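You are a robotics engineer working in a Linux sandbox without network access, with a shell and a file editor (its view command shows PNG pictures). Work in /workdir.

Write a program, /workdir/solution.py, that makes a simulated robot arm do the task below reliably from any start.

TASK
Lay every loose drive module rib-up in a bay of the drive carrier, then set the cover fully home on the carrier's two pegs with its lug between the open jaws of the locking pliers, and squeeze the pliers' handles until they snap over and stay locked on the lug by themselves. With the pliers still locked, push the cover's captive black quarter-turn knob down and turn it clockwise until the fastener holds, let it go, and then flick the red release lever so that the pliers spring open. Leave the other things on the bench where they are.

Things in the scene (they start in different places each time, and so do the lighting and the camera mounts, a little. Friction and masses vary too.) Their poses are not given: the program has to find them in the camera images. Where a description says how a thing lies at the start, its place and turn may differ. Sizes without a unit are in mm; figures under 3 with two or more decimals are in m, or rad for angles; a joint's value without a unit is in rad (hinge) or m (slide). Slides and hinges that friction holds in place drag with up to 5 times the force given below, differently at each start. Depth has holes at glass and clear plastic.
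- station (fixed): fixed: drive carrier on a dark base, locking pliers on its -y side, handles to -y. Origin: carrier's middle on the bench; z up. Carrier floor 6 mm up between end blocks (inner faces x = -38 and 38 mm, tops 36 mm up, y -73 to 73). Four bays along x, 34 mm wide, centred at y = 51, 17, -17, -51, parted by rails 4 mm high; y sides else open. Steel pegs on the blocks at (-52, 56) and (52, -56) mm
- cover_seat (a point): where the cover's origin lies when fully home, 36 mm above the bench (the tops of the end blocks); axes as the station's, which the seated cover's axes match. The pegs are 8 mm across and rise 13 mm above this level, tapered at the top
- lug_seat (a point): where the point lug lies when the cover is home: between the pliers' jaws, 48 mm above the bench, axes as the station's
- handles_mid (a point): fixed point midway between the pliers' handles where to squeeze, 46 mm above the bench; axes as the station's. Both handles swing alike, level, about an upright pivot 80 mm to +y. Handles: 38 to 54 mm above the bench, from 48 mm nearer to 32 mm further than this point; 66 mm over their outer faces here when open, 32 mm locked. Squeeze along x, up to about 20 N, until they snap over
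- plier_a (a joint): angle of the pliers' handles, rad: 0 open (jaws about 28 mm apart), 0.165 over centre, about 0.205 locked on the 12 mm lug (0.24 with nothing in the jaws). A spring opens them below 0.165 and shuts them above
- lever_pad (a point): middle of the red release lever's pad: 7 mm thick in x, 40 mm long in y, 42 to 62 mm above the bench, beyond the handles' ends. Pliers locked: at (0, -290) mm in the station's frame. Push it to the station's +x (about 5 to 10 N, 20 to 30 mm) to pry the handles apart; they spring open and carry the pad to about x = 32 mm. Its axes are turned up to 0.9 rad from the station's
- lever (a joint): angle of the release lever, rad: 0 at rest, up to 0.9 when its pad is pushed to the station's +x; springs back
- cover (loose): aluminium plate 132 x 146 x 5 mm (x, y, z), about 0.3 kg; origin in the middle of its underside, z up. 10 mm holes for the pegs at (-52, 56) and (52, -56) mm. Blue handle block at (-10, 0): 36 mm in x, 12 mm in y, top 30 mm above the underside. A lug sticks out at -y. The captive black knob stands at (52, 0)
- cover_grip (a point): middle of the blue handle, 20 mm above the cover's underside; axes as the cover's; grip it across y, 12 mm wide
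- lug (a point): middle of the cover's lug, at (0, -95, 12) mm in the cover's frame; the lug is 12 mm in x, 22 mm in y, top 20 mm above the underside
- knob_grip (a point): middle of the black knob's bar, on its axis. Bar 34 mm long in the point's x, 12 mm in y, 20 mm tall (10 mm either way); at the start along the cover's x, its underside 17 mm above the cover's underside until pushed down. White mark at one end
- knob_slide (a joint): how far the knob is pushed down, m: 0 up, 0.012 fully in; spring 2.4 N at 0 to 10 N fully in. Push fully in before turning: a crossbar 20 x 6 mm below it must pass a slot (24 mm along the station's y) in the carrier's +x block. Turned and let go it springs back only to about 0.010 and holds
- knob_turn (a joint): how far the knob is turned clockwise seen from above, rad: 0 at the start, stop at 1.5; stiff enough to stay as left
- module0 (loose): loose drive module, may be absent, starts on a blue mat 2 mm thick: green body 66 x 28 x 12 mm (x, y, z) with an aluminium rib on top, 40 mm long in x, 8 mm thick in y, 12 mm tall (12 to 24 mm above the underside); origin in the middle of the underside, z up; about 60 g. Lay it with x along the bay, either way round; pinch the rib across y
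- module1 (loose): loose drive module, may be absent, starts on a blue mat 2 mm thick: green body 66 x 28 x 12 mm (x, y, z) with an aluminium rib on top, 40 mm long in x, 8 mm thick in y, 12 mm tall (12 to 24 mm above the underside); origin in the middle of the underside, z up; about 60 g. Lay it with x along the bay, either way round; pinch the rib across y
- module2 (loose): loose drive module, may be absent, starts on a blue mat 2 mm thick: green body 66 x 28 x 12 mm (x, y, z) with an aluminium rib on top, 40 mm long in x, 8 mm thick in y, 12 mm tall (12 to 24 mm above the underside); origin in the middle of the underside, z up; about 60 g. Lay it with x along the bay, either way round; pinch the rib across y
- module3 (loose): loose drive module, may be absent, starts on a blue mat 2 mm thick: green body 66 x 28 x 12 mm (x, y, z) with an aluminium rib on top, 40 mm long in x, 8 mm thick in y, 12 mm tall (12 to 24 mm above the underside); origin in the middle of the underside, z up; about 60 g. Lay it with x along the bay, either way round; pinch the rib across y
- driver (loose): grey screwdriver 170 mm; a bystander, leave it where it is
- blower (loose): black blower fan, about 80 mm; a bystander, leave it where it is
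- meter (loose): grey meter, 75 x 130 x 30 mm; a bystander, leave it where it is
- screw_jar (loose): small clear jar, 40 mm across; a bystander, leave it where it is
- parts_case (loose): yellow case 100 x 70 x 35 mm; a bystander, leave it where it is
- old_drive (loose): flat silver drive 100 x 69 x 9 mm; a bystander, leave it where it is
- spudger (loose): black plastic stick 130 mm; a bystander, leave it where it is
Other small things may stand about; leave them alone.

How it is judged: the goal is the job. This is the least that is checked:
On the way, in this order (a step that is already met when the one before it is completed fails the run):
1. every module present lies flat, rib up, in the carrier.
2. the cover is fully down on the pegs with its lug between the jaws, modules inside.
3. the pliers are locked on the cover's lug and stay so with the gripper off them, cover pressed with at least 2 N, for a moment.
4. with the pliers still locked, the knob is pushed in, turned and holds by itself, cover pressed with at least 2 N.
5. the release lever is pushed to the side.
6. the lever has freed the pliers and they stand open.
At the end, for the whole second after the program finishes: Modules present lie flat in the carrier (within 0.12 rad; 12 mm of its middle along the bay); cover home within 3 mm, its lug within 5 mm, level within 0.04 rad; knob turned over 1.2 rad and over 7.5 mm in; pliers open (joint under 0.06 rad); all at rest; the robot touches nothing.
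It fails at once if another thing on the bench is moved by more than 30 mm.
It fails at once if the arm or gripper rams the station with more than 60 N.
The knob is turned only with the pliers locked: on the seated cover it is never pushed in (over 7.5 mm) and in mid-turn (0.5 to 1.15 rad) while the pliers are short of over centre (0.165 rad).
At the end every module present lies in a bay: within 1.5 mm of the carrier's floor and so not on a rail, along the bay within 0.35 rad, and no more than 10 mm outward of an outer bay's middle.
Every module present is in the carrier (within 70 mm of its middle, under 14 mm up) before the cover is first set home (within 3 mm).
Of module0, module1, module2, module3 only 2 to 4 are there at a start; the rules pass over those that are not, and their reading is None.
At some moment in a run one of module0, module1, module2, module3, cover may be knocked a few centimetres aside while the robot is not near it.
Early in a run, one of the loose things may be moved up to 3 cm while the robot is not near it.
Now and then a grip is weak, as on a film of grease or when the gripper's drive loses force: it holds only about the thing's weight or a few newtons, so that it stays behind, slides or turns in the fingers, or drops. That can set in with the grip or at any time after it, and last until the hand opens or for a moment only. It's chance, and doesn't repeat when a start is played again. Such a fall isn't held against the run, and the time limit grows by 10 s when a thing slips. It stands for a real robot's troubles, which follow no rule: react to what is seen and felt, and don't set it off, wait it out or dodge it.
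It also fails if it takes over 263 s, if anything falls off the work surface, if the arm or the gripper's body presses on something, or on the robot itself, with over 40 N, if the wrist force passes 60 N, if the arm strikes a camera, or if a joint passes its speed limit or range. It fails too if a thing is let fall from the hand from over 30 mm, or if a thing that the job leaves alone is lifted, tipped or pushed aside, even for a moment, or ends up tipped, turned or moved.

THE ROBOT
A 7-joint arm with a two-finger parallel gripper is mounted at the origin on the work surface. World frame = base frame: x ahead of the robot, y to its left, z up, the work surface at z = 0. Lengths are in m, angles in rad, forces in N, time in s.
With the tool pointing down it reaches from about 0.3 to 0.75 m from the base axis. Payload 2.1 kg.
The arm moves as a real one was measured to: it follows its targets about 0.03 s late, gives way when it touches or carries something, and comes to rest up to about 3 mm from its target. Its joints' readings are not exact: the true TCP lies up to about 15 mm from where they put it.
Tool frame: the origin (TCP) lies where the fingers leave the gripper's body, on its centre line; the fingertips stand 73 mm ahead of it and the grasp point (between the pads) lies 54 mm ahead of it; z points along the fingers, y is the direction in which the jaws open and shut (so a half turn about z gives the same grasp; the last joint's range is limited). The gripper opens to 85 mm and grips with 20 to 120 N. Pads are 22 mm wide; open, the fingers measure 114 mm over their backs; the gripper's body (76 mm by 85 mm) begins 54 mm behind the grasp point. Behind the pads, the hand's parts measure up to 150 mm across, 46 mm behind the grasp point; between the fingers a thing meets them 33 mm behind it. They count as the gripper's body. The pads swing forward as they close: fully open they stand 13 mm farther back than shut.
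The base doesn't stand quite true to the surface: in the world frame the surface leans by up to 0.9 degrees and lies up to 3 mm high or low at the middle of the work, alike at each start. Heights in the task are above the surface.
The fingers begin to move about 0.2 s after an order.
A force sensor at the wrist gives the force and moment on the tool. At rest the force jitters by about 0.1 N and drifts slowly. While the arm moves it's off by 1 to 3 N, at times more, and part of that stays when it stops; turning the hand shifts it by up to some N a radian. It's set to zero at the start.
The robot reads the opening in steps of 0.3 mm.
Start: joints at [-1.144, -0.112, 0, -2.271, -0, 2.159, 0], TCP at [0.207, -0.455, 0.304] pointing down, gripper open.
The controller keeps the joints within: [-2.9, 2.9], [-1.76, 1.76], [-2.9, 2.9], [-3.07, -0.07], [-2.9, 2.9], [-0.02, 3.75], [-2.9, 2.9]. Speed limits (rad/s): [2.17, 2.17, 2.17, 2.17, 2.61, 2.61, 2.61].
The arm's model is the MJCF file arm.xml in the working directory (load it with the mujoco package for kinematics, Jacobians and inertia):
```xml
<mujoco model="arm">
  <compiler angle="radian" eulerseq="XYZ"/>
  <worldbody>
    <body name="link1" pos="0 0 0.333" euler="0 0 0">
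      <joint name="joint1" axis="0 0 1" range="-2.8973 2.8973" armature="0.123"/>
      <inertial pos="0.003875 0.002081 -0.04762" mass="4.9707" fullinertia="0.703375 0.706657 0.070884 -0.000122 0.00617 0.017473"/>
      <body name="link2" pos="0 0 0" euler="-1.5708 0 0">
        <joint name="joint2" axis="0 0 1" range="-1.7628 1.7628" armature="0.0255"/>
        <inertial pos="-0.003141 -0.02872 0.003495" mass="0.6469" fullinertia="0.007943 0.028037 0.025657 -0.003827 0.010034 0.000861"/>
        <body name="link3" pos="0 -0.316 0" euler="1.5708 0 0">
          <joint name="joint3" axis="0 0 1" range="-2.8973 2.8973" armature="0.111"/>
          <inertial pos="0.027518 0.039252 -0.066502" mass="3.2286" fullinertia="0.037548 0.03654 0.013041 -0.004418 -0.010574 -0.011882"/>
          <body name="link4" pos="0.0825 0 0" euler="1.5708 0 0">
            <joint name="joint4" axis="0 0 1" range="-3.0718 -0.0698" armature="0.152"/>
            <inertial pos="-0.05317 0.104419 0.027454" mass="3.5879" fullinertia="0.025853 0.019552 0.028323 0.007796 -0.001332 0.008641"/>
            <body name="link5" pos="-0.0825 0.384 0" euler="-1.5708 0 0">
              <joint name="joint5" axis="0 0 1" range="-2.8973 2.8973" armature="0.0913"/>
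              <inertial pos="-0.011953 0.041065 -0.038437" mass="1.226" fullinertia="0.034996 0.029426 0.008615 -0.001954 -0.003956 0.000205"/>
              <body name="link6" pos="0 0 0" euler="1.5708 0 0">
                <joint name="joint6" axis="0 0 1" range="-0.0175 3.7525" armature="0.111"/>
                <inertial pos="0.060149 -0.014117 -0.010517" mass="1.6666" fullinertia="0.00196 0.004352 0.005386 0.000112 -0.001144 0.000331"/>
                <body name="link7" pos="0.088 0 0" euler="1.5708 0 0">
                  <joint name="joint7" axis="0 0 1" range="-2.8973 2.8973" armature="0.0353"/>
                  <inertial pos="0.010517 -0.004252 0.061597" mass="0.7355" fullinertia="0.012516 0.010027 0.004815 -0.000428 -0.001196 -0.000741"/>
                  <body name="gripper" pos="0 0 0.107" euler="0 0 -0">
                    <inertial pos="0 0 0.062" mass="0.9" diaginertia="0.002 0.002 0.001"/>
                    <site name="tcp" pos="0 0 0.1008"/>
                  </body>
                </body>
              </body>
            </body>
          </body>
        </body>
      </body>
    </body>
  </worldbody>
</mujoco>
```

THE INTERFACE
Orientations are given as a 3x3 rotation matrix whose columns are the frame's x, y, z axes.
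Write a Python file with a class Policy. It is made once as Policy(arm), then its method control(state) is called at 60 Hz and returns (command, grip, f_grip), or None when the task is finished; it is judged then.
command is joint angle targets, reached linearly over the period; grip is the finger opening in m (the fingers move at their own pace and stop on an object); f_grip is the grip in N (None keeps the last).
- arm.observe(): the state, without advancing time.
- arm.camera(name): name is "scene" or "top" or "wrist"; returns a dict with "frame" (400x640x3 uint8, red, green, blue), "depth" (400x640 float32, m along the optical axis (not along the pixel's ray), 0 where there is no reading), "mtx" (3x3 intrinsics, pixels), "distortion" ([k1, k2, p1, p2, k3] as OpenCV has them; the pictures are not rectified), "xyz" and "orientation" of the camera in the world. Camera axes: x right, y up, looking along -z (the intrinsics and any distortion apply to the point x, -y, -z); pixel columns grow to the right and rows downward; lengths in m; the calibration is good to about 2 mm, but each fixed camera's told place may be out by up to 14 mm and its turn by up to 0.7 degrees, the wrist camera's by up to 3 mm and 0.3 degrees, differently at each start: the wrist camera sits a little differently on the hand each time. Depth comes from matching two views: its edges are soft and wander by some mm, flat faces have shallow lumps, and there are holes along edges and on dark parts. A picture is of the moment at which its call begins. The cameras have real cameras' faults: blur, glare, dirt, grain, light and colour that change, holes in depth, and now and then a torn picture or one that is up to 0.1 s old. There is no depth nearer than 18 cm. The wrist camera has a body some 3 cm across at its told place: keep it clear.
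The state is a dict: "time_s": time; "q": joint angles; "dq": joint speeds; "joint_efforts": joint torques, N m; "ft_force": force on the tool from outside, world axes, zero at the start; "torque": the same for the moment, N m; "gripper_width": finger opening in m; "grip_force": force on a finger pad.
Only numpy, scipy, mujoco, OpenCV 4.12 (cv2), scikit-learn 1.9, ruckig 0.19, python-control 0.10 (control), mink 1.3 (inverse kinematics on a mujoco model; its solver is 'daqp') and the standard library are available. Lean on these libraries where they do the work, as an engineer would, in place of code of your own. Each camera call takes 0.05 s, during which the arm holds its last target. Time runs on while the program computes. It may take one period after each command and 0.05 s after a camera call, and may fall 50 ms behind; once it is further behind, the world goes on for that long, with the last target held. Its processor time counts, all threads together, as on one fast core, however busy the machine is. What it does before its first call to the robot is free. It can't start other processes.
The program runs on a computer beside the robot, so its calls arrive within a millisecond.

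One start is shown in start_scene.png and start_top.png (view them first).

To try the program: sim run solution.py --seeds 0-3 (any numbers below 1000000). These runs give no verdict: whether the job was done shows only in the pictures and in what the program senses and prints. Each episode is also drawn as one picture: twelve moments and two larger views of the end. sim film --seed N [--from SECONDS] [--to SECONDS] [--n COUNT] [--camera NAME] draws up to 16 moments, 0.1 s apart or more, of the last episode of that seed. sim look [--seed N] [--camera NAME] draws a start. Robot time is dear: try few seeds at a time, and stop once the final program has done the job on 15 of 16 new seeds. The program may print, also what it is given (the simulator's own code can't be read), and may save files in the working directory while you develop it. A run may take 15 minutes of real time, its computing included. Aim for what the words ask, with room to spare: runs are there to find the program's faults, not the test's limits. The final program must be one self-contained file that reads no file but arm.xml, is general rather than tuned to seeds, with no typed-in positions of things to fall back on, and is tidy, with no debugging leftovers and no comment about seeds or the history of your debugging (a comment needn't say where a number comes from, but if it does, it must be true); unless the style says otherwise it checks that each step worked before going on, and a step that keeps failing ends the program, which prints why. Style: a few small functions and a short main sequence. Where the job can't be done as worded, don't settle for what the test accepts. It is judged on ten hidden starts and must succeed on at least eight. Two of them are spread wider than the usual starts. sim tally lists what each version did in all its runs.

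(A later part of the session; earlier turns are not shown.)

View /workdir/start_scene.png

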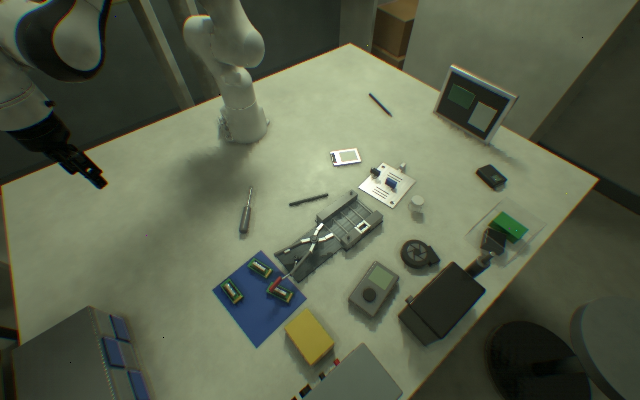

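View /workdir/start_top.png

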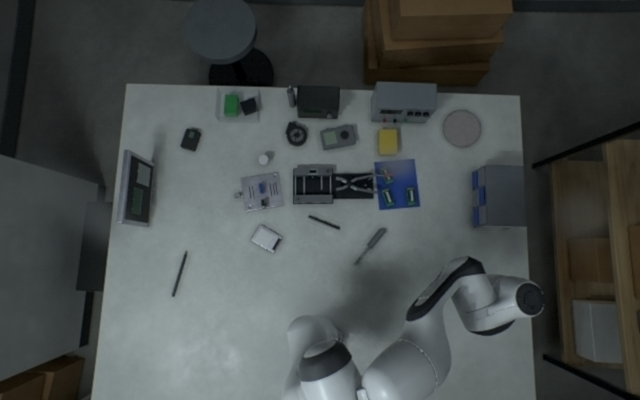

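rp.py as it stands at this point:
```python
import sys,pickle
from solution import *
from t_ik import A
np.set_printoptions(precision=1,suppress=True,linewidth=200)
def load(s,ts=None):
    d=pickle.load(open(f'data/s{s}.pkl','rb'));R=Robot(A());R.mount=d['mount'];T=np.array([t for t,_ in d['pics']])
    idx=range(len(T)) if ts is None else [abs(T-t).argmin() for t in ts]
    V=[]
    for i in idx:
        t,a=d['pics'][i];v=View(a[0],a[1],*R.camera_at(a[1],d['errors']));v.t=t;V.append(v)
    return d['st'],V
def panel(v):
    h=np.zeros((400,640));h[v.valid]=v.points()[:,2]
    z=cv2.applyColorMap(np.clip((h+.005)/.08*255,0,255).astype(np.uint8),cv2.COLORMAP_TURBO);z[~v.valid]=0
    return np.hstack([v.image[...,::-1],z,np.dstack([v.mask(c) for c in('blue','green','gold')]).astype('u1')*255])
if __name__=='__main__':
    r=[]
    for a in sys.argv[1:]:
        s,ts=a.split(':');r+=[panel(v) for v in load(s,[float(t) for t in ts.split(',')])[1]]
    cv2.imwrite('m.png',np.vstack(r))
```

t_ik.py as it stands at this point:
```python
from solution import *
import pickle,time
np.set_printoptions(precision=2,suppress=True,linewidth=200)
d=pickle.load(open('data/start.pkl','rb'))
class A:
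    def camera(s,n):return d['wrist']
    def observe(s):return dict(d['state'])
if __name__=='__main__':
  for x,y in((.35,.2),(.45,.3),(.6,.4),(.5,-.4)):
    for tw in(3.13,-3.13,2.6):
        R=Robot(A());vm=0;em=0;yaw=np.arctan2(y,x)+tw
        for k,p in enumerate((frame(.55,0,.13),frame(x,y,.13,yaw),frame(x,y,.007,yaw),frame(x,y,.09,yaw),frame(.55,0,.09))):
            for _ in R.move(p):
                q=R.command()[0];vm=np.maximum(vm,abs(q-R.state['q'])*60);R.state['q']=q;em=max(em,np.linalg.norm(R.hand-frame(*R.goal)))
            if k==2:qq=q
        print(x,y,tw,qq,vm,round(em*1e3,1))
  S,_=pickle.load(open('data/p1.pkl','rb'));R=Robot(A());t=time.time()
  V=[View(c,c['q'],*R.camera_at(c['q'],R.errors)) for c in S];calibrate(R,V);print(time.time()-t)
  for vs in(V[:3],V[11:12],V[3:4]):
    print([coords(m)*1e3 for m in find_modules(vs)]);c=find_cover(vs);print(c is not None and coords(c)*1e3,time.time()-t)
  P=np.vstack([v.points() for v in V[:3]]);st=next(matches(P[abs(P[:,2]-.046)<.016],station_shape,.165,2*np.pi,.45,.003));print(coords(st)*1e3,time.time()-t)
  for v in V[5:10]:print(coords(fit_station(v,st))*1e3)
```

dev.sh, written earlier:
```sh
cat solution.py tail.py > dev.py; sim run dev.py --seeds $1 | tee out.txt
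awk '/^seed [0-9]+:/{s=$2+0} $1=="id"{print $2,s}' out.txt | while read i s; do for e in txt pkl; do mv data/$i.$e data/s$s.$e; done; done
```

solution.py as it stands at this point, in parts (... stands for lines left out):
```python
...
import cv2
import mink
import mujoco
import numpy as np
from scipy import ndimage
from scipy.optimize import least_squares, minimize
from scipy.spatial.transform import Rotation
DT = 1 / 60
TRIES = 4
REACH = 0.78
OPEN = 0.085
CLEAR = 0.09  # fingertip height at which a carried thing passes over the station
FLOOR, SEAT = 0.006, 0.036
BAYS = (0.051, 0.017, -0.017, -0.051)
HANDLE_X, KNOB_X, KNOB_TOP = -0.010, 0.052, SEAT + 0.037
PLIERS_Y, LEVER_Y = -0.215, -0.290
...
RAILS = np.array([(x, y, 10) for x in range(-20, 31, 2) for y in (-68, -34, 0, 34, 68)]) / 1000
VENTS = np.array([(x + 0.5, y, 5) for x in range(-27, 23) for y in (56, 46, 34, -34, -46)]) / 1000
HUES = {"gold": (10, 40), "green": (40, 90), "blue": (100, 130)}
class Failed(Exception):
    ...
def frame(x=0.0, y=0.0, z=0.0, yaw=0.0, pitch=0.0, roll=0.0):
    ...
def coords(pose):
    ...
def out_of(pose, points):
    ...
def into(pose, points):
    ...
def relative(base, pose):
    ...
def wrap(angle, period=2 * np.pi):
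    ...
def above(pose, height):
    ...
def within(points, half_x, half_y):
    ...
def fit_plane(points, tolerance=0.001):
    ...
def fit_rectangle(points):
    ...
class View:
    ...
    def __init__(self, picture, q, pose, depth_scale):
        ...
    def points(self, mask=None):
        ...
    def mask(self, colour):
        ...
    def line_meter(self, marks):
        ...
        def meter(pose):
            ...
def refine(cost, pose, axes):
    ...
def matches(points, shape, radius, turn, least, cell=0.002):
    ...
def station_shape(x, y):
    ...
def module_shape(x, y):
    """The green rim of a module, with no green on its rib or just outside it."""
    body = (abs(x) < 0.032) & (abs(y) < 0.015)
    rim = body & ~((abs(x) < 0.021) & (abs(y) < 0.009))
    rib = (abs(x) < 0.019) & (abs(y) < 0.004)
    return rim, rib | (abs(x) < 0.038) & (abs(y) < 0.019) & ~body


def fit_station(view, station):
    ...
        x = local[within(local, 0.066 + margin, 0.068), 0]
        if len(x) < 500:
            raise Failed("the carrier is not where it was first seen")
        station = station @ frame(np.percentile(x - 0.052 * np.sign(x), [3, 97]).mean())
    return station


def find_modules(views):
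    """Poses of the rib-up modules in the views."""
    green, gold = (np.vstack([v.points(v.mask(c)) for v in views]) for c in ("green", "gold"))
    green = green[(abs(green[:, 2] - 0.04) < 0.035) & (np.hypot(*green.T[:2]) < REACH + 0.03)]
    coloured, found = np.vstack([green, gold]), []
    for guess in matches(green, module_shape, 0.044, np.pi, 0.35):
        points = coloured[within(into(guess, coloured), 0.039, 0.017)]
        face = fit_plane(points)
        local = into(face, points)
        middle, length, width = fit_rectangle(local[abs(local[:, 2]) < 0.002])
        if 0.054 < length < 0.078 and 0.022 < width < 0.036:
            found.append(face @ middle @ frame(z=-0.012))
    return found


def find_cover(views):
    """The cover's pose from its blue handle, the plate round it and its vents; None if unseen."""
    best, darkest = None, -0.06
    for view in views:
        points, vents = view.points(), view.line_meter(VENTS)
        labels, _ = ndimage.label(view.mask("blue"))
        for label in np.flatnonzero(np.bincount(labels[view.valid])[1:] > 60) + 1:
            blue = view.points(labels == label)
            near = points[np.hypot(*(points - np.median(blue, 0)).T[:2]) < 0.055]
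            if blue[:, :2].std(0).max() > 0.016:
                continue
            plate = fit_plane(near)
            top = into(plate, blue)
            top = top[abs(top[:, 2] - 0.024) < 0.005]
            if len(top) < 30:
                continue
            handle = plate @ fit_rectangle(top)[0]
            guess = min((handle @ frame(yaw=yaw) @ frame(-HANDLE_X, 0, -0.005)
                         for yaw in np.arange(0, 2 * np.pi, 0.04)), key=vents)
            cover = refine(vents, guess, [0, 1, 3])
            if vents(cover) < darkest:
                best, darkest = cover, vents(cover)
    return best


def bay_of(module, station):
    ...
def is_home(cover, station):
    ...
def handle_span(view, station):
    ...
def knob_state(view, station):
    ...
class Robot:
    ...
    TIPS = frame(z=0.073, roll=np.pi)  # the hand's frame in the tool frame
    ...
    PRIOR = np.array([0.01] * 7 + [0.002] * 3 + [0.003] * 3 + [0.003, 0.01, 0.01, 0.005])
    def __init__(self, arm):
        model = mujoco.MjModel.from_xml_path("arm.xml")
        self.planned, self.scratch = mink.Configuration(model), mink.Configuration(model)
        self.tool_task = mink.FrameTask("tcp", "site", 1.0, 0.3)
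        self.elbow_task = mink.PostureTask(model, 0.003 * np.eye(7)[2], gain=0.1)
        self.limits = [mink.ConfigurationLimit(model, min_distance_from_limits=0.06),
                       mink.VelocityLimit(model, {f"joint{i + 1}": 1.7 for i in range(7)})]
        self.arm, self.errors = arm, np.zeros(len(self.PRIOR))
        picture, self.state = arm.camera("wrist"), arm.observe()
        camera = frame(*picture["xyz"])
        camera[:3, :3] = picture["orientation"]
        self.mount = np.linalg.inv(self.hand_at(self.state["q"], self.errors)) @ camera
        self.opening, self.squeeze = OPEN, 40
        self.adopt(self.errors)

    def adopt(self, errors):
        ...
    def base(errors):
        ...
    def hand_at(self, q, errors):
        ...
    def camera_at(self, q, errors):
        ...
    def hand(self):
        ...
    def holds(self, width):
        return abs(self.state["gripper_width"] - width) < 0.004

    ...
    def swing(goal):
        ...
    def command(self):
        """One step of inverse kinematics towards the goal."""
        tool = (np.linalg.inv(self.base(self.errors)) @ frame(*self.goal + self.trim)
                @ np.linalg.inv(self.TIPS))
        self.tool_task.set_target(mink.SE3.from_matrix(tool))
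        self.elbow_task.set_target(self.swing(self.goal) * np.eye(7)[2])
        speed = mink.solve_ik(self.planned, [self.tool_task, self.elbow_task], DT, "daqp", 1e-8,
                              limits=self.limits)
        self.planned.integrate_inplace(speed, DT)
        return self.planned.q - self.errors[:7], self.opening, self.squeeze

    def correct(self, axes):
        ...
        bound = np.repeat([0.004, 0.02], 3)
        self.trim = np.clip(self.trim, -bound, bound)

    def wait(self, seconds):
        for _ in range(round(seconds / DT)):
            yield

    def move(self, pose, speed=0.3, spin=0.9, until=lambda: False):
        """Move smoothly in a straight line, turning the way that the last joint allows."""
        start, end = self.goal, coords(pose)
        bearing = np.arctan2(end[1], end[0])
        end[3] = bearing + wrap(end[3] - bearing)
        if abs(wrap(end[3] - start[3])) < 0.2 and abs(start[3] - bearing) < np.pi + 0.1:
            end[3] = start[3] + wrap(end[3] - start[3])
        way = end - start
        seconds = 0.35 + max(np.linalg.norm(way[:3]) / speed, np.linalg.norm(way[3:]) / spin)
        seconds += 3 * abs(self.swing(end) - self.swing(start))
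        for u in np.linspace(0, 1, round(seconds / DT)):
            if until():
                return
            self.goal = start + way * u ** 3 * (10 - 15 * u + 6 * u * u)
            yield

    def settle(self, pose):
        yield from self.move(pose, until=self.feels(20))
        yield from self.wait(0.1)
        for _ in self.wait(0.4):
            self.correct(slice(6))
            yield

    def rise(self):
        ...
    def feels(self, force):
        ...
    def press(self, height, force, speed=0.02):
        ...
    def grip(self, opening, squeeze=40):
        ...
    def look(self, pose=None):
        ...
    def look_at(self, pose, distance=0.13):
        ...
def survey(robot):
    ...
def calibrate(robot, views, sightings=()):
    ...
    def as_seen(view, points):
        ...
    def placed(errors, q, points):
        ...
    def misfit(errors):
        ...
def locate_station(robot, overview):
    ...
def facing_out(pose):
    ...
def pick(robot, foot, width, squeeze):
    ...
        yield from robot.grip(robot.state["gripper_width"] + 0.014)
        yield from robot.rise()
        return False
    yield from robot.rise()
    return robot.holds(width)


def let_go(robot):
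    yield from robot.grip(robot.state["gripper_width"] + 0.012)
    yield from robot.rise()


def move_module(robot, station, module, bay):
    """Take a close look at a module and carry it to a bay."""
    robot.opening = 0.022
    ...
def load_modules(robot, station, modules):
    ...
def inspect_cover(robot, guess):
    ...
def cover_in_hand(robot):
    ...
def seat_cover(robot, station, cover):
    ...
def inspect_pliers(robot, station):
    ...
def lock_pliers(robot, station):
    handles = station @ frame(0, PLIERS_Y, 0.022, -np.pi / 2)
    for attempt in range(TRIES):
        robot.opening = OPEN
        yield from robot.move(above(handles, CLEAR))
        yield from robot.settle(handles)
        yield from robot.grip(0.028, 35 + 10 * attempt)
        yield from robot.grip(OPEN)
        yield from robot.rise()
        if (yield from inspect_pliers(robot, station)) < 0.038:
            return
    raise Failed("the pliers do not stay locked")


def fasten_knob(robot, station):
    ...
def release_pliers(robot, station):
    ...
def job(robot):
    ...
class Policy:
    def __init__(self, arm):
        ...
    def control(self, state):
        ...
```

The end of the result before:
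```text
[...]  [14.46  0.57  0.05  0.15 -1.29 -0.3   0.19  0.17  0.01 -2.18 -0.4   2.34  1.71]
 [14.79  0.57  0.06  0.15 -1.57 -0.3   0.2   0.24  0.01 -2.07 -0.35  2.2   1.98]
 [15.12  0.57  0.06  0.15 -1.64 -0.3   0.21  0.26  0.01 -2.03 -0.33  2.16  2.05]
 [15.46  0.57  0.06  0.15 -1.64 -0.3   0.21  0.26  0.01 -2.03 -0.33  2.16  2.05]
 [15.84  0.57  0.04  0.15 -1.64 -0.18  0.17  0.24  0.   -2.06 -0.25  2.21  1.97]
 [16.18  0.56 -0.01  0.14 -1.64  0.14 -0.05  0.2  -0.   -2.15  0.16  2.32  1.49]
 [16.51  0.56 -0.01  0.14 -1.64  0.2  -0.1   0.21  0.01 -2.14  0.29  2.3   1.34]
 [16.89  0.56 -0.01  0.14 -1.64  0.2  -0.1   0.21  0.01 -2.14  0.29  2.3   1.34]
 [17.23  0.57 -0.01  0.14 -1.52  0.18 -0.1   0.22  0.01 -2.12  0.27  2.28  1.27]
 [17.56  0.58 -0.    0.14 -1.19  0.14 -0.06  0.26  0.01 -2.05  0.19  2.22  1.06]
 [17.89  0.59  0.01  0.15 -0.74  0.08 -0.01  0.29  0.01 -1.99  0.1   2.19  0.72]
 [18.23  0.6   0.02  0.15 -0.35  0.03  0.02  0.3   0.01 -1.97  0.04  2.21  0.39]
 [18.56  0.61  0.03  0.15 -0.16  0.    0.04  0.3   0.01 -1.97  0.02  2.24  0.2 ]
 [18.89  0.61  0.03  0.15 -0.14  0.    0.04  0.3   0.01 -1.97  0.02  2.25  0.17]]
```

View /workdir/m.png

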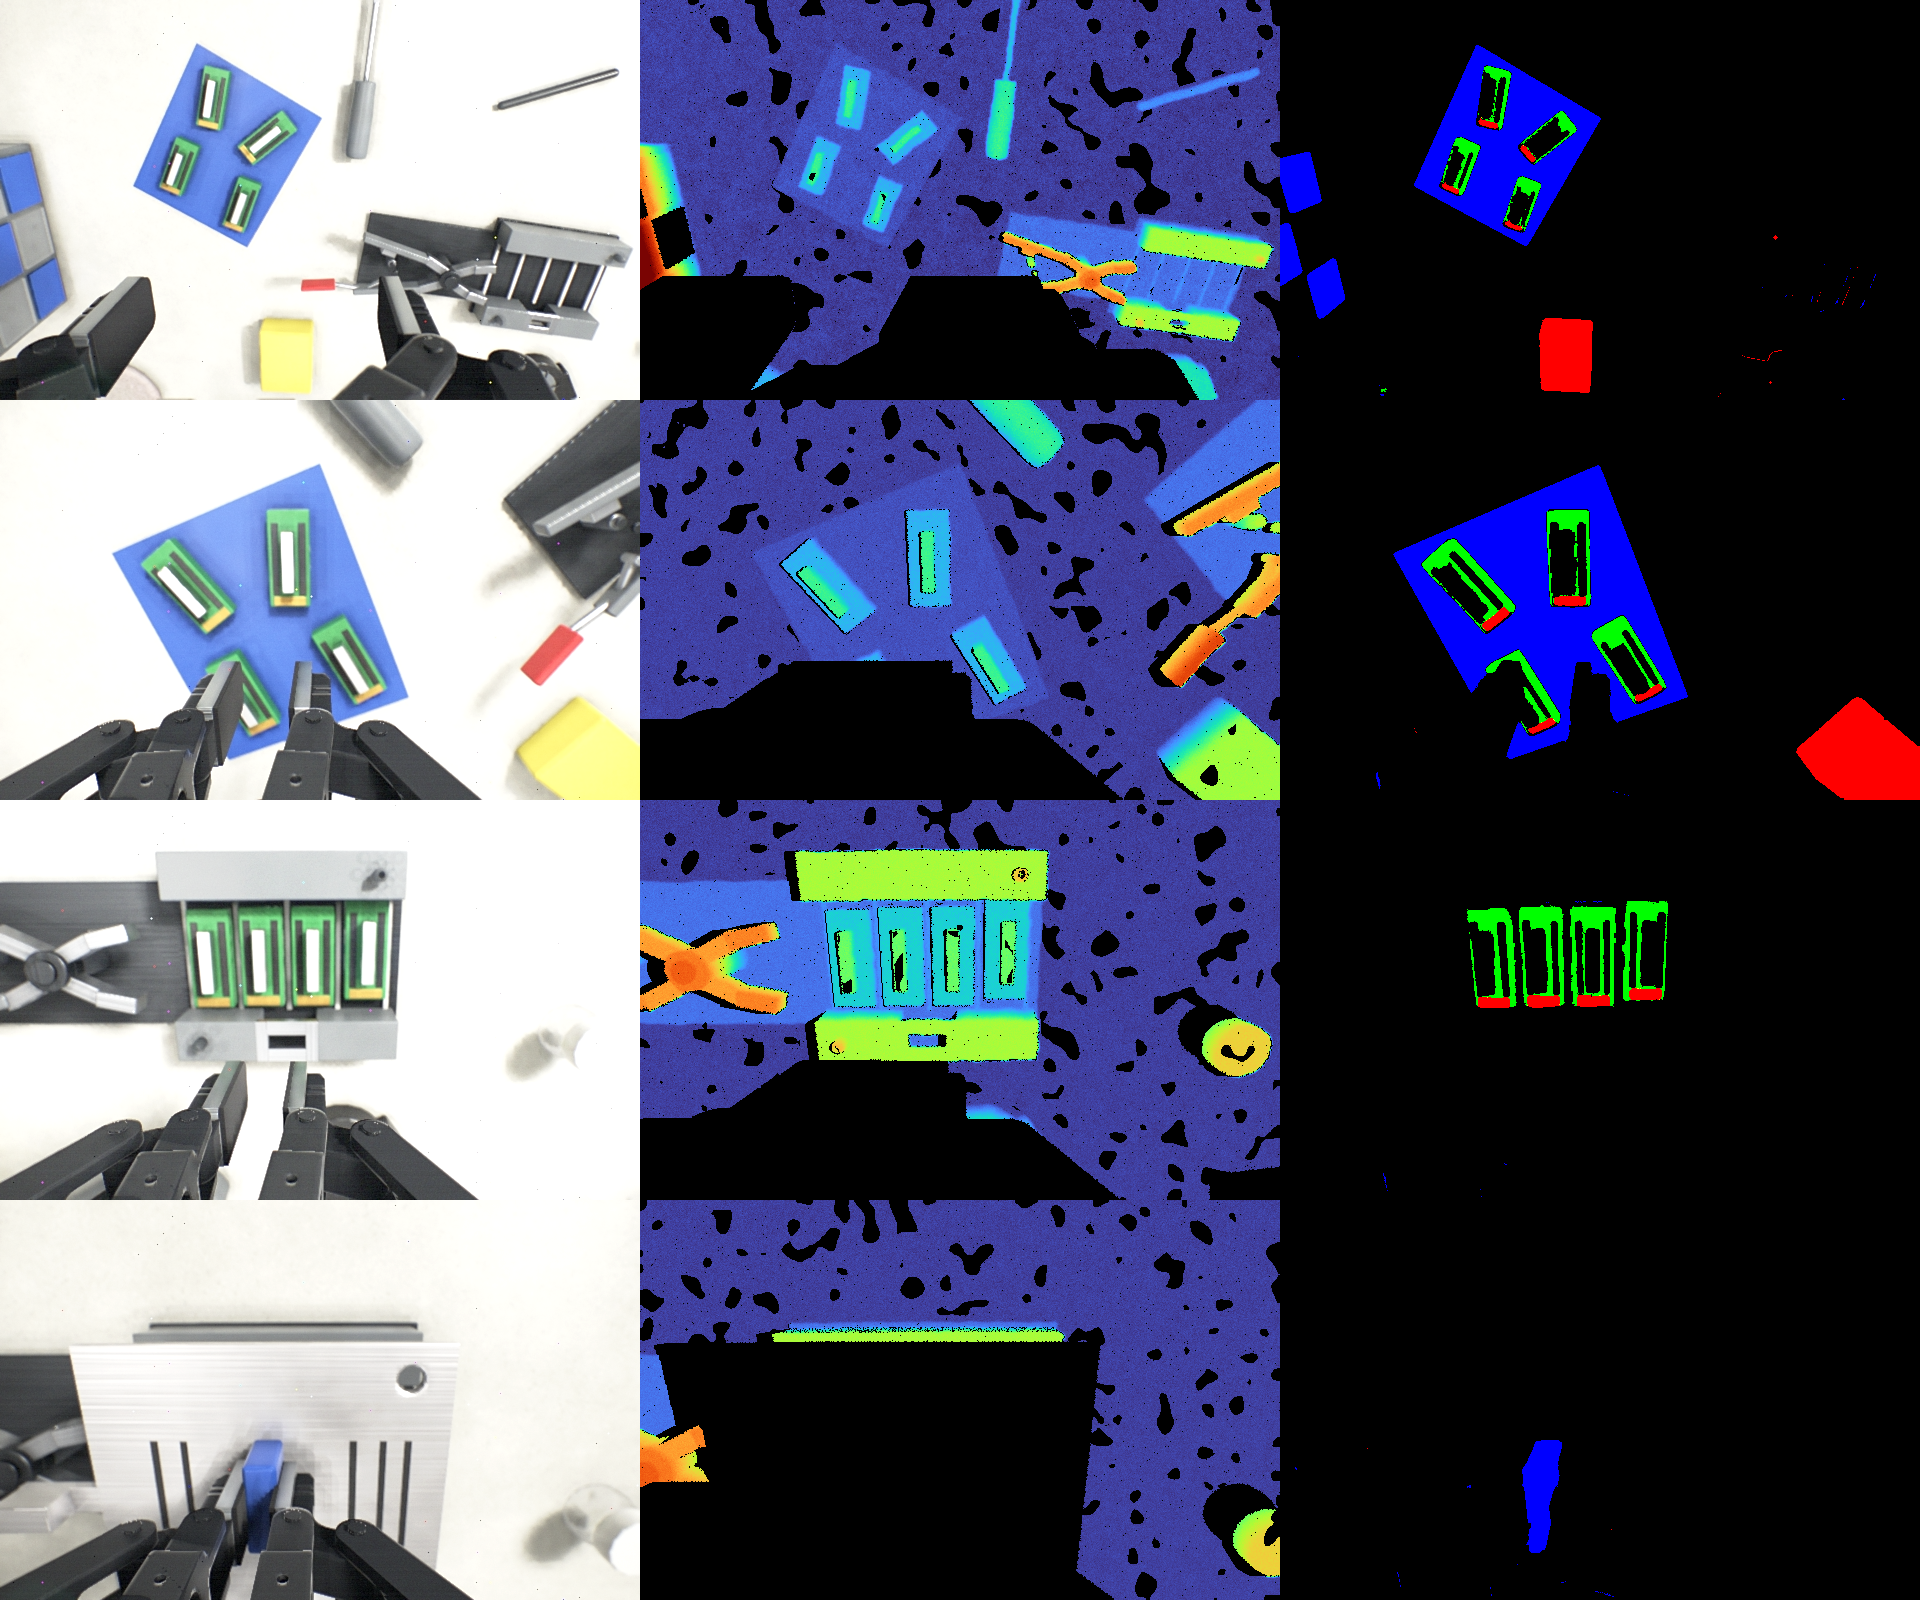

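```bash
cd /workdir; python - <<'E'
s=open('solution.py').read()
def rep(a,b):
    global s
    assert a in s,a
    s=s.replace(a,b)
a=s.index('def find_modules');b=s.index('def find_cover')
s=s[:a]+'''def has_rib(module, points):
    """Whether the points show a raised rib between flat flanks at this pose."""
    local = into(module, points)
    rib = local[within(local, 0.017, 0.0025), 2]
    flanks = local[within(local, 0.029, 0.012) & (abs(local[:, 1]) > 0.008), 2]
    wrong = np.sum(rib < 0.017) + np.sum(abs(flanks - 0.012) > 0.004)
    return wrong < 0.12 * (len(rib) + len(flanks))


def find_modules(views):
    """Poses of the rib-up modules in the views."""
    found = []
    for view in views:
        green = view.mask("green")
        rims = view.points(ndimage.binary_propagation(green, mask=green | view.mask("gold")))
        rims = rims[(abs(rims[:, 2] - 0.045) < 0.04) & (np.hypot(*rims.T[:2]) < REACH + 0.03)]
        points = view.points(cv2.dilate(np.uint8(green), np.ones((41, 41))) > 0)
        for guess in matches(rims, module_shape, 0.044, np.pi, 0.3):
            if any(within(into(m, guess[None, :3, 3]), 0.045, 0.025)[0] for m in found):
                continue
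            rim = rims[within(into(guess, rims), 0.038, 0.017)]
            face = fit_plane(rim)
            local = into(face, rim)
            middle, length, width = fit_rectangle(local[abs(local[:, 2]) < 0.002])
            module = face @ middle @ frame(z=-0.012)
            if 0.054 < length < 0.078 and 0.022 < width < 0.036 and has_rib(module, points):
                found.append(module)
    return found


'''+s[b:]
rep("body = (abs(x) < 0.032)","body = (abs(x) < 0.034)")
rep("(abs(x) < 0.021) & (abs(y) < 0.009)","(abs(x) < 0.025) & (abs(y) < 0.010)")
rep("speed=0.3, spin=0.9,","speed=0.3,")
rep("seconds = 0.35 + max(np.linalg.norm(way[:3]) / speed, np.linalg.norm(way[3:]) / spin)",
"distance, angle = np.linalg.norm(way[:3]), np.linalg.norm(way[3:])\n        seconds = 0.3 + max(distance / speed, 2.2 * distance ** 0.5, angle / 0.75)")
rep(" spin=0.8,\n","\n")
rep('''def let_go(robot):
''','''def let_go(robot):
    yield from robot.move(above(frame(*robot.goal), robot.hand[2, 3]))
''')
rep('''        yield from robot.grip(0.028, 35 + 10 * attempt)
''','''        robot.opening, robot.squeeze = 0.028, 35 + 10 * attempt
        yield from robot.move(handles @ frame(z=0.005))  # the pads reach forward as they close
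        yield from robot.wait(0.6)
''')
rep('''return abs(self.state["gripper_width"] - width) < 0.004''','''"""Whether the fingers, whose pads give a little, have stopped on something this wide."""
        return -0.005 < self.state["gripper_width"] - width < 0.003''')
open('solution.py','w').write(s)
E
cat > t_mod.py <<'E'
from rp import *
import time
for s in sys.argv[1:]:
    st,V=load(s)
    for v in V:
        t=time.time();m=find_modules([v]);print(s,'%.1f'%v.t,[(relative(st,x)[:3]*1e3).round().astype(int).tolist() for x in m],'%.2f'%(time.time()-t))
E
python t_mod.py 0; python t_ik.py | head -12
```

```text
0 2.0 [[-123, -367, 2], [-37, -390, 2], [-73, -467, 2], [-157, -432, 2]] 0.10
0 3.3 [[-37, -389, 2]] 0.06
0 5.4 [] 0.01
0 6.7 [] 0.01
0 9.4 [] 0.01
0 10.7 [] 0.01
0 13.1 [] 0.01
0 15.5 [] 0.01
0 16.7 [] 0.01
0 19.1 [] 0.01
0 21.9 [[-122, -367, 2], [-37, -390, 2], [-157, -432, 2]] 0.09
0 31.1 [[0, 51, 6]] 0.05
0 33.2 [[-37, -390, 2], [-73, -467, 2]] 0.07
0 42.3 [[0, 17, 6], [0, 51, 6]] 0.05
0 44.7 [[0, 17, 6], [0, 51, 6]] 0.05
0 50.9 [[0, 17, 6], [0, 51, 6]] 0.06
0 53.3 [[0, 18, 6], [0, 51, 6]] 0.05
0 59.5 [[0, 51, 6], [0, 17, 6]] 0.05
0 61.7 [[-157, -433, 2]] 0.05
0 70.9 [[0, -17, 6], [0, 17, 6], [-4, 51, 6]] 0.06
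0 73.3 [[0, -17, 6], [0, 17, 6], [-3, 50, 6]] 0.06
0 82.8 [[-4, 52, 6], [1, -50, 6], [0, -17, 6]] 0.07
0 85.1 [[-73, -468, 2]] 0.04
0 94.4 [[0, 17, 6], [-4, 52, 6], [0, -17, 6], [1, -50, 6]] 0.08
0 96.4 [] 0.01
0 101.8 [] 0.01
0 106.6 [] 0.01
0 114.7 [] 0.01
0 123.8 [] 0.01
0 130.1 [] 0.01
0.35 0.2 3.13 [ 2.4  -0.4  -2.05 -2.64 -0.89  2.68 -2.5 ] [1.7  1.7  1.7  0.5  1.7  1.7  1.33] 23.5
0.35 0.2 -3.13 [-1.37 -0.4   2.05 -2.64  0.89  2.68  2.5 ] [1.68 1.7  1.7  0.5  1.7  1.7  1.33] 23.5
0.35 0.2 2.6 [ 0.3   0.15  0.2  -2.71 -0.11  2.86 -2.52] [1.09 0.69 0.37 0.5  0.38 0.71 0.97] 0.1
0.45 0.3 3.13 [-0.18  0.56  0.73 -2.21 -0.68  2.54 -2.67] [1.63 0.58 1.7  0.5  0.75 0.47 0.79] 1.0
0.45 0.3 -3.13 [ 1.36  0.56 -0.73 -2.21  0.68  2.54  2.67] [1.7  0.58 1.66 0.5  0.75 0.47 1.01] 8.3
0.45 0.3 2.6 [ 0.37  0.42  0.2  -2.25 -0.17  2.65 -2.48] [1.09 0.58 0.36 0.5  0.24 0.49 0.94] 0.0
0.6 0.4 3.13 [ 0.05  1.02  0.73 -1.41 -0.74  2.15 -2.76] [1.09 0.58 0.61 0.5  0.44 0.27 0.79] 0.1
0.6 0.4 -3.13 [ 1.12  1.02 -0.73 -1.41  0.74  2.15  2.76] [1.09 0.58 0.75 0.5  0.53 0.27 1.  ] 0.1
0.6 0.4 2.6 [ 0.43  0.86  0.2  -1.45 -0.2   2.29 -2.49] [1.09 0.58 0.37 0.5  0.29 0.36 0.95] 0.0
0.5 -0.4 3.13 [-1.34  0.81  0.73 -1.81 -0.73  2.33 -2.69] [1.09 0.58 0.76 0.5  0.52 0.27 1.03] 0.1
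0.5 -0.4 -3.13 [-0.01  0.81 -0.73 -1.81  0.73  2.33  2.69] [1.09 0.58 0.6  0.5  0.52 0.27 0.77] 0.0
0.5 -0.4 2.6 [-0.87  0.64  0.2  -1.85 -0.19  2.47 -2.48] [1.09 0.58 0.48 0.5  0.3  0.4  1.43] 0.0
```

```bash
cd /workdir; cat > ed.py <<'E'
s=open('solution.py').read()
def rep(a,b):
    global s
    assert s.count(a)==1,(s.count(a),a)
    s=s.replace(a,b);open('solution.py','w').write(s)
def between(a,b,new):
    i=s.index(a);rep(s[i:s.index(b,i)],new)
E
python - <<'E'
from ed import *
between("        seconds += 3 *","    def settle",'''        u, pace = 0.0, 1.0
        while u < 1 and not until():
            pace = np.clip(pace + 0.2 * (1.2 - self.joint_speed), 0.15, min(pace + 0.02, 1))
            u = min(u + pace * DT / seconds, 1)
            self.goal = start + way * u ** 3 * (10 - 15 * u + 6 * u * u)
            yield

''')
rep("        self.planned.integrate_inplace(speed, DT)\n","        self.planned.integrate_inplace(speed, DT)\n        self.joint_speed = abs(speed).max()\n")
rep("self.opening, self.squeeze = OPEN, 40","self.opening, self.squeeze, self.joint_speed = OPEN, 40, 0.0")
rep('"""Move smoothly in a straight line, turning the way that the last joint allows."""','"""Move in a straight line, easing off for fast joints and turning the way joint 7 can."""')
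E
python t_ik.py | head -12; bash dev.sh 1-4; for s in 1 2 3 4; do echo == $s; grep -v -e calib -e ' grip' data/s$s.txt; done
```

```text
0.35 0.2 3.13 [ 1.98 -1.7  -1.69 -2.58 -1.74  1.52 -2.23] [1.7  1.7  1.7  0.5  1.7  1.5  1.21] 6.6
0.35 0.2 -3.13 [-0.94 -1.7   1.69 -2.58  1.74  1.52  2.23] [1.58 1.7  1.7  0.5  1.7  1.5  1.25] 17.0
0.35 0.2 2.6 [ 0.3   0.15  0.2  -2.71 -0.11  2.86 -2.52] [1.09 0.68 0.4  0.5  0.37 0.69 1.1 ] 0.1
0.45 0.3 3.13 [-0.18  0.56  0.73 -2.21 -0.68  2.54 -2.67] [1.68 0.58 1.7  0.5  0.74 0.46 1.11] 4.6
0.45 0.3 -3.13 [ 1.36  0.56 -0.73 -2.21  0.68  2.54  2.67] [1.7  0.58 1.67 0.5  0.74 0.46 1.25] 15.5
0.45 0.3 2.6 [ 0.37  0.42  0.2  -2.25 -0.17  2.65 -2.48] [1.09 0.58 0.4  0.5  0.24 0.48 1.06] 0.0
0.6 0.4 3.13 [ 0.05  1.02  0.73 -1.41 -0.74  2.15 -2.76] [1.09 0.58 0.85 0.5  0.61 0.26 1.12] 0.1
0.6 0.4 -3.13 [ 1.12  1.02 -0.73 -1.41  0.74  2.15  2.76] [1.17 0.58 1.11 0.5  0.81 0.31 1.28] 0.3
0.6 0.4 2.6 [ 0.43  0.86  0.2  -1.45 -0.2   2.29 -2.49] [1.09 0.58 0.4  0.5  0.31 0.35 1.07] 0.0
0.5 -0.4 3.13 [-1.34  0.81  0.73 -1.81 -0.73  2.33 -2.69] [1.33 0.58 1.25 0.5  0.81 0.27 1.27] 0.3
0.5 -0.4 -3.13 [-0.01  0.81 -0.73 -1.81  0.73  2.33  2.69] [1.09 0.58 0.82 0.5  0.51 0.27 1.09] 0.1
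0.5 -0.4 2.6 [-0.87  0.64  0.2  -1.85 -0.19  2.47 -2.48] [1.09 0.58 0.55 0.5  0.34 0.39 1.28] 0.1
seed 1: ran (104.16 s, 1.34 s of it while the program computed)
  peaks (forces smoothed over 0.04 s; joint_speed as a share of its limit): {'wrist_N': 19.58, 'joint_speed': 0.56}
  printed:
    id 7885d9
    Done: every step was checked.
seed 2: ran (133.47 s, 1.4 s of it while the program computed)
  peaks (forces smoothed over 0.04 s; joint_speed as a share of its limit): {'wrist_N': 19.56, 'joint_speed': 0.83}
  printed:
    id 74541e
    Done: every step was checked.
seed 3: ran (119.7 s, 1.37 s of it while the program computed)
  peaks (forces smoothed over 0.04 s; joint_speed as a share of its limit): {'wrist_N': 19.26, 'joint_speed': 0.51}
  printed:
    id 8b9c2a
    Done: every step was checked.
seed 4: ran (105.43 s, 1.28 s of it while the program computed)
  peaks (forces smoothed over 0.04 s; joint_speed as a share of its limit): {'wrist_N': 19.78, 'joint_speed': 0.53}
  printed:
    id 4fbd24
    Done: every step was checked.
seed 1 drawn, picture: /workdir/pics/film_7_1.png
seed 2 drawn, picture: /workdir/pics/film_7_2.png
seed 3 drawn, picture: /workdir/pics/film_7_3.png
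seed 4 drawn, picture: /workdir/pics/film_7_4.png
4 run
== 1
22.2 locate_station [458.7 174.8   0.  131.    0.    0. ]
22.2 find_modules 
        [  18.8 -414.3    1.8  244.9   -5.9   26.7]
        [  29.2 -491.6    2.1 2905.3    3.9   -2.2]
        [ 115.4 -404.8    1.9 2913.2    7.5   14.6]
25.0 find_modules 
        [  30.1 -492.2    2.1 2897.1    7.4    8.2]
        [  20.4 -414.3    2.   250.5   -4.1    3. ]
27.7 press [  20.3 -414.4   17.7  250.6    2.4    1. ] gz 16.0 F[0.6 1.6 0.4] Tz 0.03 w 22.1
29.3 pick True
33.3 press [ 0.3 51.1 19.4 -0.2  1.1 -0.3] gz 16.3 F[-1.4 -0.1  8.7] Tz 0.06 w 7.4
36.3 find_modules 
        [-0.1 51.1  5.9 -5.3 -5.5  5. ]
38.4 find_modules 
        [ 115.1 -404.4    2.  2922.5    8.9   11.2]
        [  30.3 -492.     2.  2890.7    8.3   20. ]
41.1 press [ 114.7 -404.2   17.3 -219.1    0.9    0.4] gz 16.0 F[0.8 1.5 0.5] Tz 0.03 w 22.1
42.6 pick True
46.4 press [-0.1 17.  20.   0.   2.4 -0.6] gz 18.0 F[-4.6 -0.8 15.7] Tz 0.04 w 6.2
49.2 find_modules 
        [ 0.  51.   6.  -3.9 -3.5  2.6]
        [ 0.3 17.   6.1  2.4 -5.9 -5.9]
51.5 find_modules 
        [  30.3 -492.7    2.  2889.     4.5    1.5]
54.2 press [  30.  -492.6   17.2 -252.6    0.3    0.5] gz 16.0 F[0.5 1.4 0.2] Tz 0.04 w 22.1
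55.7 pick True
59.6 press [ -0.2 -17.   19.9   0.    2.9  -0.7] gz 18.0 F[-4.3 -0.3 18.5] Tz 0.02 w 6.2
62.5 find_modules 
        [  0.2 -16.5   6.    2.6  -6.   -0.8]
        [-0.1 51.   6.  -1.6 -6.5 -0.5]
        [-0.8 18.4  6.   0.  -4.9 -7.6]
62.5 load_modules None
62.5 find_cover [  13.5  187.5   -0.2 -187.6    3.9   -0.1]
64.3 find_cover [  13.   187.6   -0.2 -191.3   -0.5    0.6]
67.0 press [   3.1  189.3    8.4 -191.4    1.6   -0.7] gz 6.8 F[0.5 1.3 0.5] Tz 0.03 w 26.0
68.6 pick True
70.1 cover_in_hand [ 8.5  0.  -7.5 -1.8 32.5 -0.1]
72.7 press [-9.8 -0.  43.4 -0.  -1.1 -0.1] gz 42.0 F[-3.4 -0.5  9.1] Tz 0.06 w 9.9
75.5 find_cover [-0.3 -0.1 35.8 -0.7 -0.5 -1.1]
75.5 seat_cover None
84.9 handle_span 0.029683457595433504
88.9 press [51.8  0.1 47.6 -0.2 -1.3  0.3] gz 38.3 F[-3.8 -0.4 18.9] Tz 0.03 w 9.6
95.5 knob_state (np.float64(1.4878502438525882), np.float64(0.009862631344587874))
102.8 handle_span 0.06536510992814806
== 2
21.8 locate_station [ 497.6  113.1    0.  -125.7    0.     0. ]
21.8 find_modules 
        [  35.1 -471.8    1.9 2651.4   10.1   -4.1]
        [  91.6 -569.5    2.4 2647.4   11.2  -14. ]
        [    7.5  -545.9     1.9 -3099.1    -0.7   -21. ]
        [ 121.  -500.7    1.5 2478.2  -11.3  -14.4]
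24.9 find_modules 
        [  35.9 -472.     2.  2660.     7.3   -6.6]
        [    7.5  -546.2     1.9 -3125.1     8.2    13.6]
27.5 press [  35.7 -472.1   17.6 -481.5    2.3   -0.7] gz 16.0 F[0.1 0.1 0.1] Tz 0.00 w 22.1
29.0 pick True
33.1 press [-0.1 51.  20.5  0.   1.4 -0.4] gz 19.0 F[-4.2 -1.1 15.3] Tz -0.00 w 6.2
36.0 find_modules 
        [    0.2    51.2     6.  -3133.5     8.7   -11.4]
38.4 find_modules 
        [ 123.9 -503.8    2.  2465.2   10.4    3.6]
        [  92.2 -570.     1.9 2636.9    6.     6.7]
        [    8.   -546.4     2.  -3125.2     7.     20.4]
41.1 press [ 123.7 -503.7   17.3 -676.8    2.6   -0.4] gz 16.0 F[-0.1 -0.1  0.2] Tz -0.00 w 22.1
42.8 pick True
46.9 press [ 0.3 16.9 19.1 -0.  -0.3 -0.2] gz 17.0 F[-2.  -2.   8.5] Tz 0.03 w 7.6
49.8 find_modules 
        [   0.1   17.1    5.9 3140.1    4.5   -5.4]
        [  -0.1   50.9    5.9 3141.     3.2  -10.5]
52.3 find_modules 
        [    7.5  -546.5     2.  -3125.1     6.4     3. ]
55.0 press [   7.1 -546.4   17.4   16.5    0.6    0.7] gz 16.0 F[-0.2  0.4  0.3] Tz -0.01 w 22.1
56.5 pick True
60.6 press [  0.4 -16.8  20.   -0.3   0.5  -0.3] gz 17.0 F[-3.2  0.2 12.9] Tz 0.02 w 6.2
63.5 find_modules 
        [   -0.1    17.1     6.  -3140.2     6.3    -1. ]
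        [   0.8  -16.7    6.  3138.6    5.4    9.7]
        [   0.    50.6    6.  3133.6    7.9  -10.1]
66.1 find_modules 
        [  91.8 -569.9    2.1 2634.3    7.    -5.1]
68.8 press [  91.6 -569.9   17.3 -507.6    1.8    0.5] gz 16.1 F[0.3 0.5 0.1] Tz 0.01 w 22.1
70.3 pick True
74.1 press [ -0.7 -51.3  25.8  -0.    1.6  -0.5] gz 24.3 F[-7.   0.1 19.6] Tz 0.06 w 5.7
77.0 find_modules 
        [  -0.7  -50.7    6.  3133.9    5.3   -0.2]
        [   0.1   17.1    6.  3140.5    7.    -4.4]
        [    0.8   -16.7     5.9 -3139.7     4.9     1.7]
        [   0.1   50.6    5.9 3138.     4.8    6.5]
77.0 load_modules None
77.0 find_cover [  -98.6   226.6    -0.3 -2461.3     1.4     0. ]
83.2 find_cover [ -123.2   250.6     0.7 -2438.      2.8    -1.3]
86.0 press [ -115.2   256.8     9.3 -2438.1    -0.6     0.8] gz 7.7 F[-0.4 -0.2  0.2] Tz 0.02 w 26.0
87.7 pick False
89.0 find_cover [ -123.1   250.4     0.7 -2446.      0.5    -3.5]
91.8 press [ -115.    256.6     9.5 -2446.2    -2.9     1.6] gz 7.7 F[-0.3  0.  -0.1] Tz 0.01 w 26.0
93.4 pick True
99.1 cover_in_hand [ 9.8 -0.1 -7.9 -1.9 41.5 -0.1]
101.9 press [-9.5  0.1 43.6  0.2 -1.4  0. ] gz 38.0 F[-4.2 -0.6  9.3] Tz 0.02 w 9.9
104.8 find_cover [ 1.4 -0.2 35.9 -0.4 -0.6 -0.5]
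104.8 seat_cover None
114.2 handle_span 0.029286782311341488
118.3 press [51.8 -0.  47.7 -0.4 -1.2  0.2] gz 38.0 F[-4.5 -0.6 18.8] Tz 0.04 w 9.6
124.9 knob_state (np.float64(1.5089589621564499), np.float64(0.009973395087511957))
132.1 handle_span 0.06510625956095129
== 3
21.8 locate_station [608.7 141.2   0.   19.7   0.    0. ]
21.8 find_modules 
        [-129.9 -450.6    1.9    2.5  -13.3  -25.2]
        [  -8.2 -493.3    2.1  704.7    5.2   21.1]
        [ -45.5 -419.8    2.    -3.7   -3.3    9.6]
24.6 find_modules 
        [ -45.  -419.9    2.    20.1   -7.1    0.6]
        [  -8.  -493.8    2.1  705.5   -2.3    3.7]
27.2 press [ -45.2 -419.9   17.6   20.3    2.1    0.5] gz 16.0 F[-0.4  0.3 -0.4] Tz -0.02 w 22.1
28.7 pick True
32.6 press [ 0.  50.9 20.8 -0.1  1.4 -0.4] gz 19.0 F[-5.1 -1.9 11.1] Tz 0.02 w 6.2
35.5 find_modules 
        [-0.3 51.   6.  -1.7 -3.6  3.7]
37.8 find_modules 
        [-128.8 -450.9    2.   -11.8   -5.1   -0.8]
40.4 press [-129.1 -450.9   17.3  -11.8    1.2    0.6] gz 16.0 F[-0.5  0.1 -0. ] Tz -0.01 w 22.1
41.9 pick True
45.9 press [ 0.3 17.  20.2 -0.1  1.8 -0.4] gz 17.3 F[-3.5 -0.7 10.9] Tz 0.00 w 6.2
48.8 find_modules 
        [ 0.1 17.   6.1  1.7 -7.6 -0. ]
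        [-0.  51.1  6.   7.5 -5.9 -2.8]
51.1 find_modules 
        [  -7.8 -493.9    2.2  712.4   -6.1   -2.8]
53.8 press [  -8.3 -494.    17.3  712.3    0.8    0.7] gz 16.2 F[-0.4 -0.4  0.1] Tz 0.00 w 22.1
55.3 pick True
59.3 press [ -0.1 -17.   20.3  -0.1   2.   -0.5] gz 18.7 F[-5.2 -1.  17.9] Tz -0.02 w 6.2
62.1 find_modules 
        [  0.4 -16.7   6.2   5.4  -2.1   3.7]
        [-0.  50.9  6.1 -0.2 -5.6  1.5]
        [ 0.1 16.9  6.1  5.6 -6.5 -5.9]
62.1 load_modules None
62.1 find_cover [ -137.6   261.8    -0.2 -2130.6    -2.4     1.5]
66.0 find_cover [ -153.1   313.5    -0.1 -2103.5    -0.1     0.2]
68.9 press [ -148.2   322.1     8.6 -2103.5    -0.7    -1. ] gz 6.9 F[-0.1 -0.1 -0.2] Tz 0.01 w 26.0
70.6 pick False
71.8 find_cover [ -152.7   313.6    -0.  -2102.      0.4    -0.1]
74.7 press [ -147.8   322.3     8.4 -2102.     -2.4    -1.9] gz 7.0 F[ 0.7 -0.2 -0.1] Tz 0.00 w 26.0
76.4 pick False
77.6 find_cover [ -152.2   314.2     0.  -2101.9    -0.1    -0.2]
80.4 press [ -147.3   322.8     8.6 -2101.9    -0.8    -0.9] gz 7.0 F[-0.1 -0.2  0. ] Tz 0.00 w 26.0
82.0 pick True
85.6 cover_in_hand [ 9.4 -0.  -7.6  0.9 40.7  0. ]
88.2 press [-10.   -0.   43.6   0.    0.3  -0.7] gz 42.5 F[-5.4 -0.5 13. ] Tz 0.01 w 9.9
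91.0 find_cover [ 1.2  0.1 35.9  2.9 -0.4 -0.2]
91.0 seat_cover None
100.4 handle_span 0.029564353700069632
104.5 press [51.9 -0.  47.6 -0.8 -0.9 -0.3] gz 36.7 F[-4.1 -0.8 18.7] Tz 0.00 w 9.6
111.1 knob_state (np.float64(1.4855707194399135), np.float64(0.009727208500978328))
118.3 handle_span 0.06533266717662863
== 4
21.6 locate_station [ 531.9  214.6    0.  -125.1    0.     0. ]
21.6 find_modules 
        [  46.1 -539.9    2.4 3005.7   -0.7   -8.7]
        [  49.8 -462.1    2.  2888.6    7.8    2.2]
        [ -43.8 -522.5    2.2  262.5    0.8  -18.3]
24.6 find_modules 
        [  50.5 -461.9    2.2 2886.2    4.9   -3.1]
        [  47.6 -539.6    2.1 3004.3    4.1    2.9]
        [ -41.9 -521.6    2.   242.4   -5.5   -5.4]
27.3 press [  50.4 -462.    17.9 -255.     2.1   -0.9] gz 16.2 F[ 0.6 -0.4  0.4] Tz 0.00 w 22.1
28.8 pick True
32.8 press [ 0.  50.9 20.8 -0.1  1.9 -0.4] gz 19.0 F[-4.3 -2.4 14.6] Tz 0.06 w 6.2
35.7 find_modules 
        [    0.2    50.9     6.1 -3132.7     6.3     2.4]
38.1 find_modules 
        [ -43.6 -522.4    2.2  249.    -7.7   -0.6]
40.8 press [ -43.9 -522.4   17.7  249.     1.6    0.3] gz 16.2 F[ 1.3 -0.1 -0. ] Tz 0.02 w 22.1
42.3 pick True
46.5 press [ 0.3 17.1 20.3 -0.2  2.1 -0.5] gz 17.3 F[-2.2 -1.3 10.7] Tz 0.02 w 6.2
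49.3 find_modules 
        [    0.3    51.      6.1 -3137.6     6.2    -5.7]
        [   0.6   16.9    6.1 3132.8    4.4   -5.1]
51.8 find_modules 
        [  47.3 -539.8    2.3 3009.9    7.9    3.7]
54.5 press [  47.  -539.7   17.6 -131.6    1.9   -0.4] gz 16.3 F[ 1.  -0.5  0. ] Tz 0.01 w 22.1
56.0 pick True
60.1 press [ -0.  -17.2  20.3  -0.    2.5  -1.1] gz 18.3 F[-4.3 -2.5 12.8] Tz 0.02 w 6.2
62.9 find_modules 
        [    0.3    51.2     6.1 -3131.1     6.7    -3.5]
        [    0.2   -16.6     6.1 -3131.5     6.4    -6.2]
        [    0.4    16.9     6.2 -3137.4     8.3    -9.1]
62.9 load_modules None
62.9 find_cover [   2.5  208.7   -0.2 -808.6    0.2   -0.7]
64.9 find_cover [   2.3  208.6   -0.  -804.5    0.6    1.6]
67.6 press [  -4.8  215.6    8.4 -804.4    0.6   -2.4] gz 7.0 F[0.3 0.1 0.1] Tz -0.01 w 26.0
69.2 pick True
70.9 cover_in_hand [ 9.   0.1 -7.5  0.1 27.8  0. ]
73.8 press [-9.7  0.2 43.4  0.1  0.7 -0.8] gz 37.2 F[-2.6 -1.8  8.2] Tz 0.00 w 9.9
76.8 find_cover [ 0.5  0.1 36.  -0.  -3.2  0.5]
76.8 seat_cover None
86.1 handle_span 0.030579904968212897
90.2 press [51.8 -0.1 47.5 -0.1 -0.9  0.2] gz 37.0 F[-3.1 -1.9 18.9] Tz -0.02 w 9.6
96.8 knob_state (np.float64(1.4714644794556033), np.float64(0.009892627869465173))
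104.1 handle_span 0.06622279450439816
```

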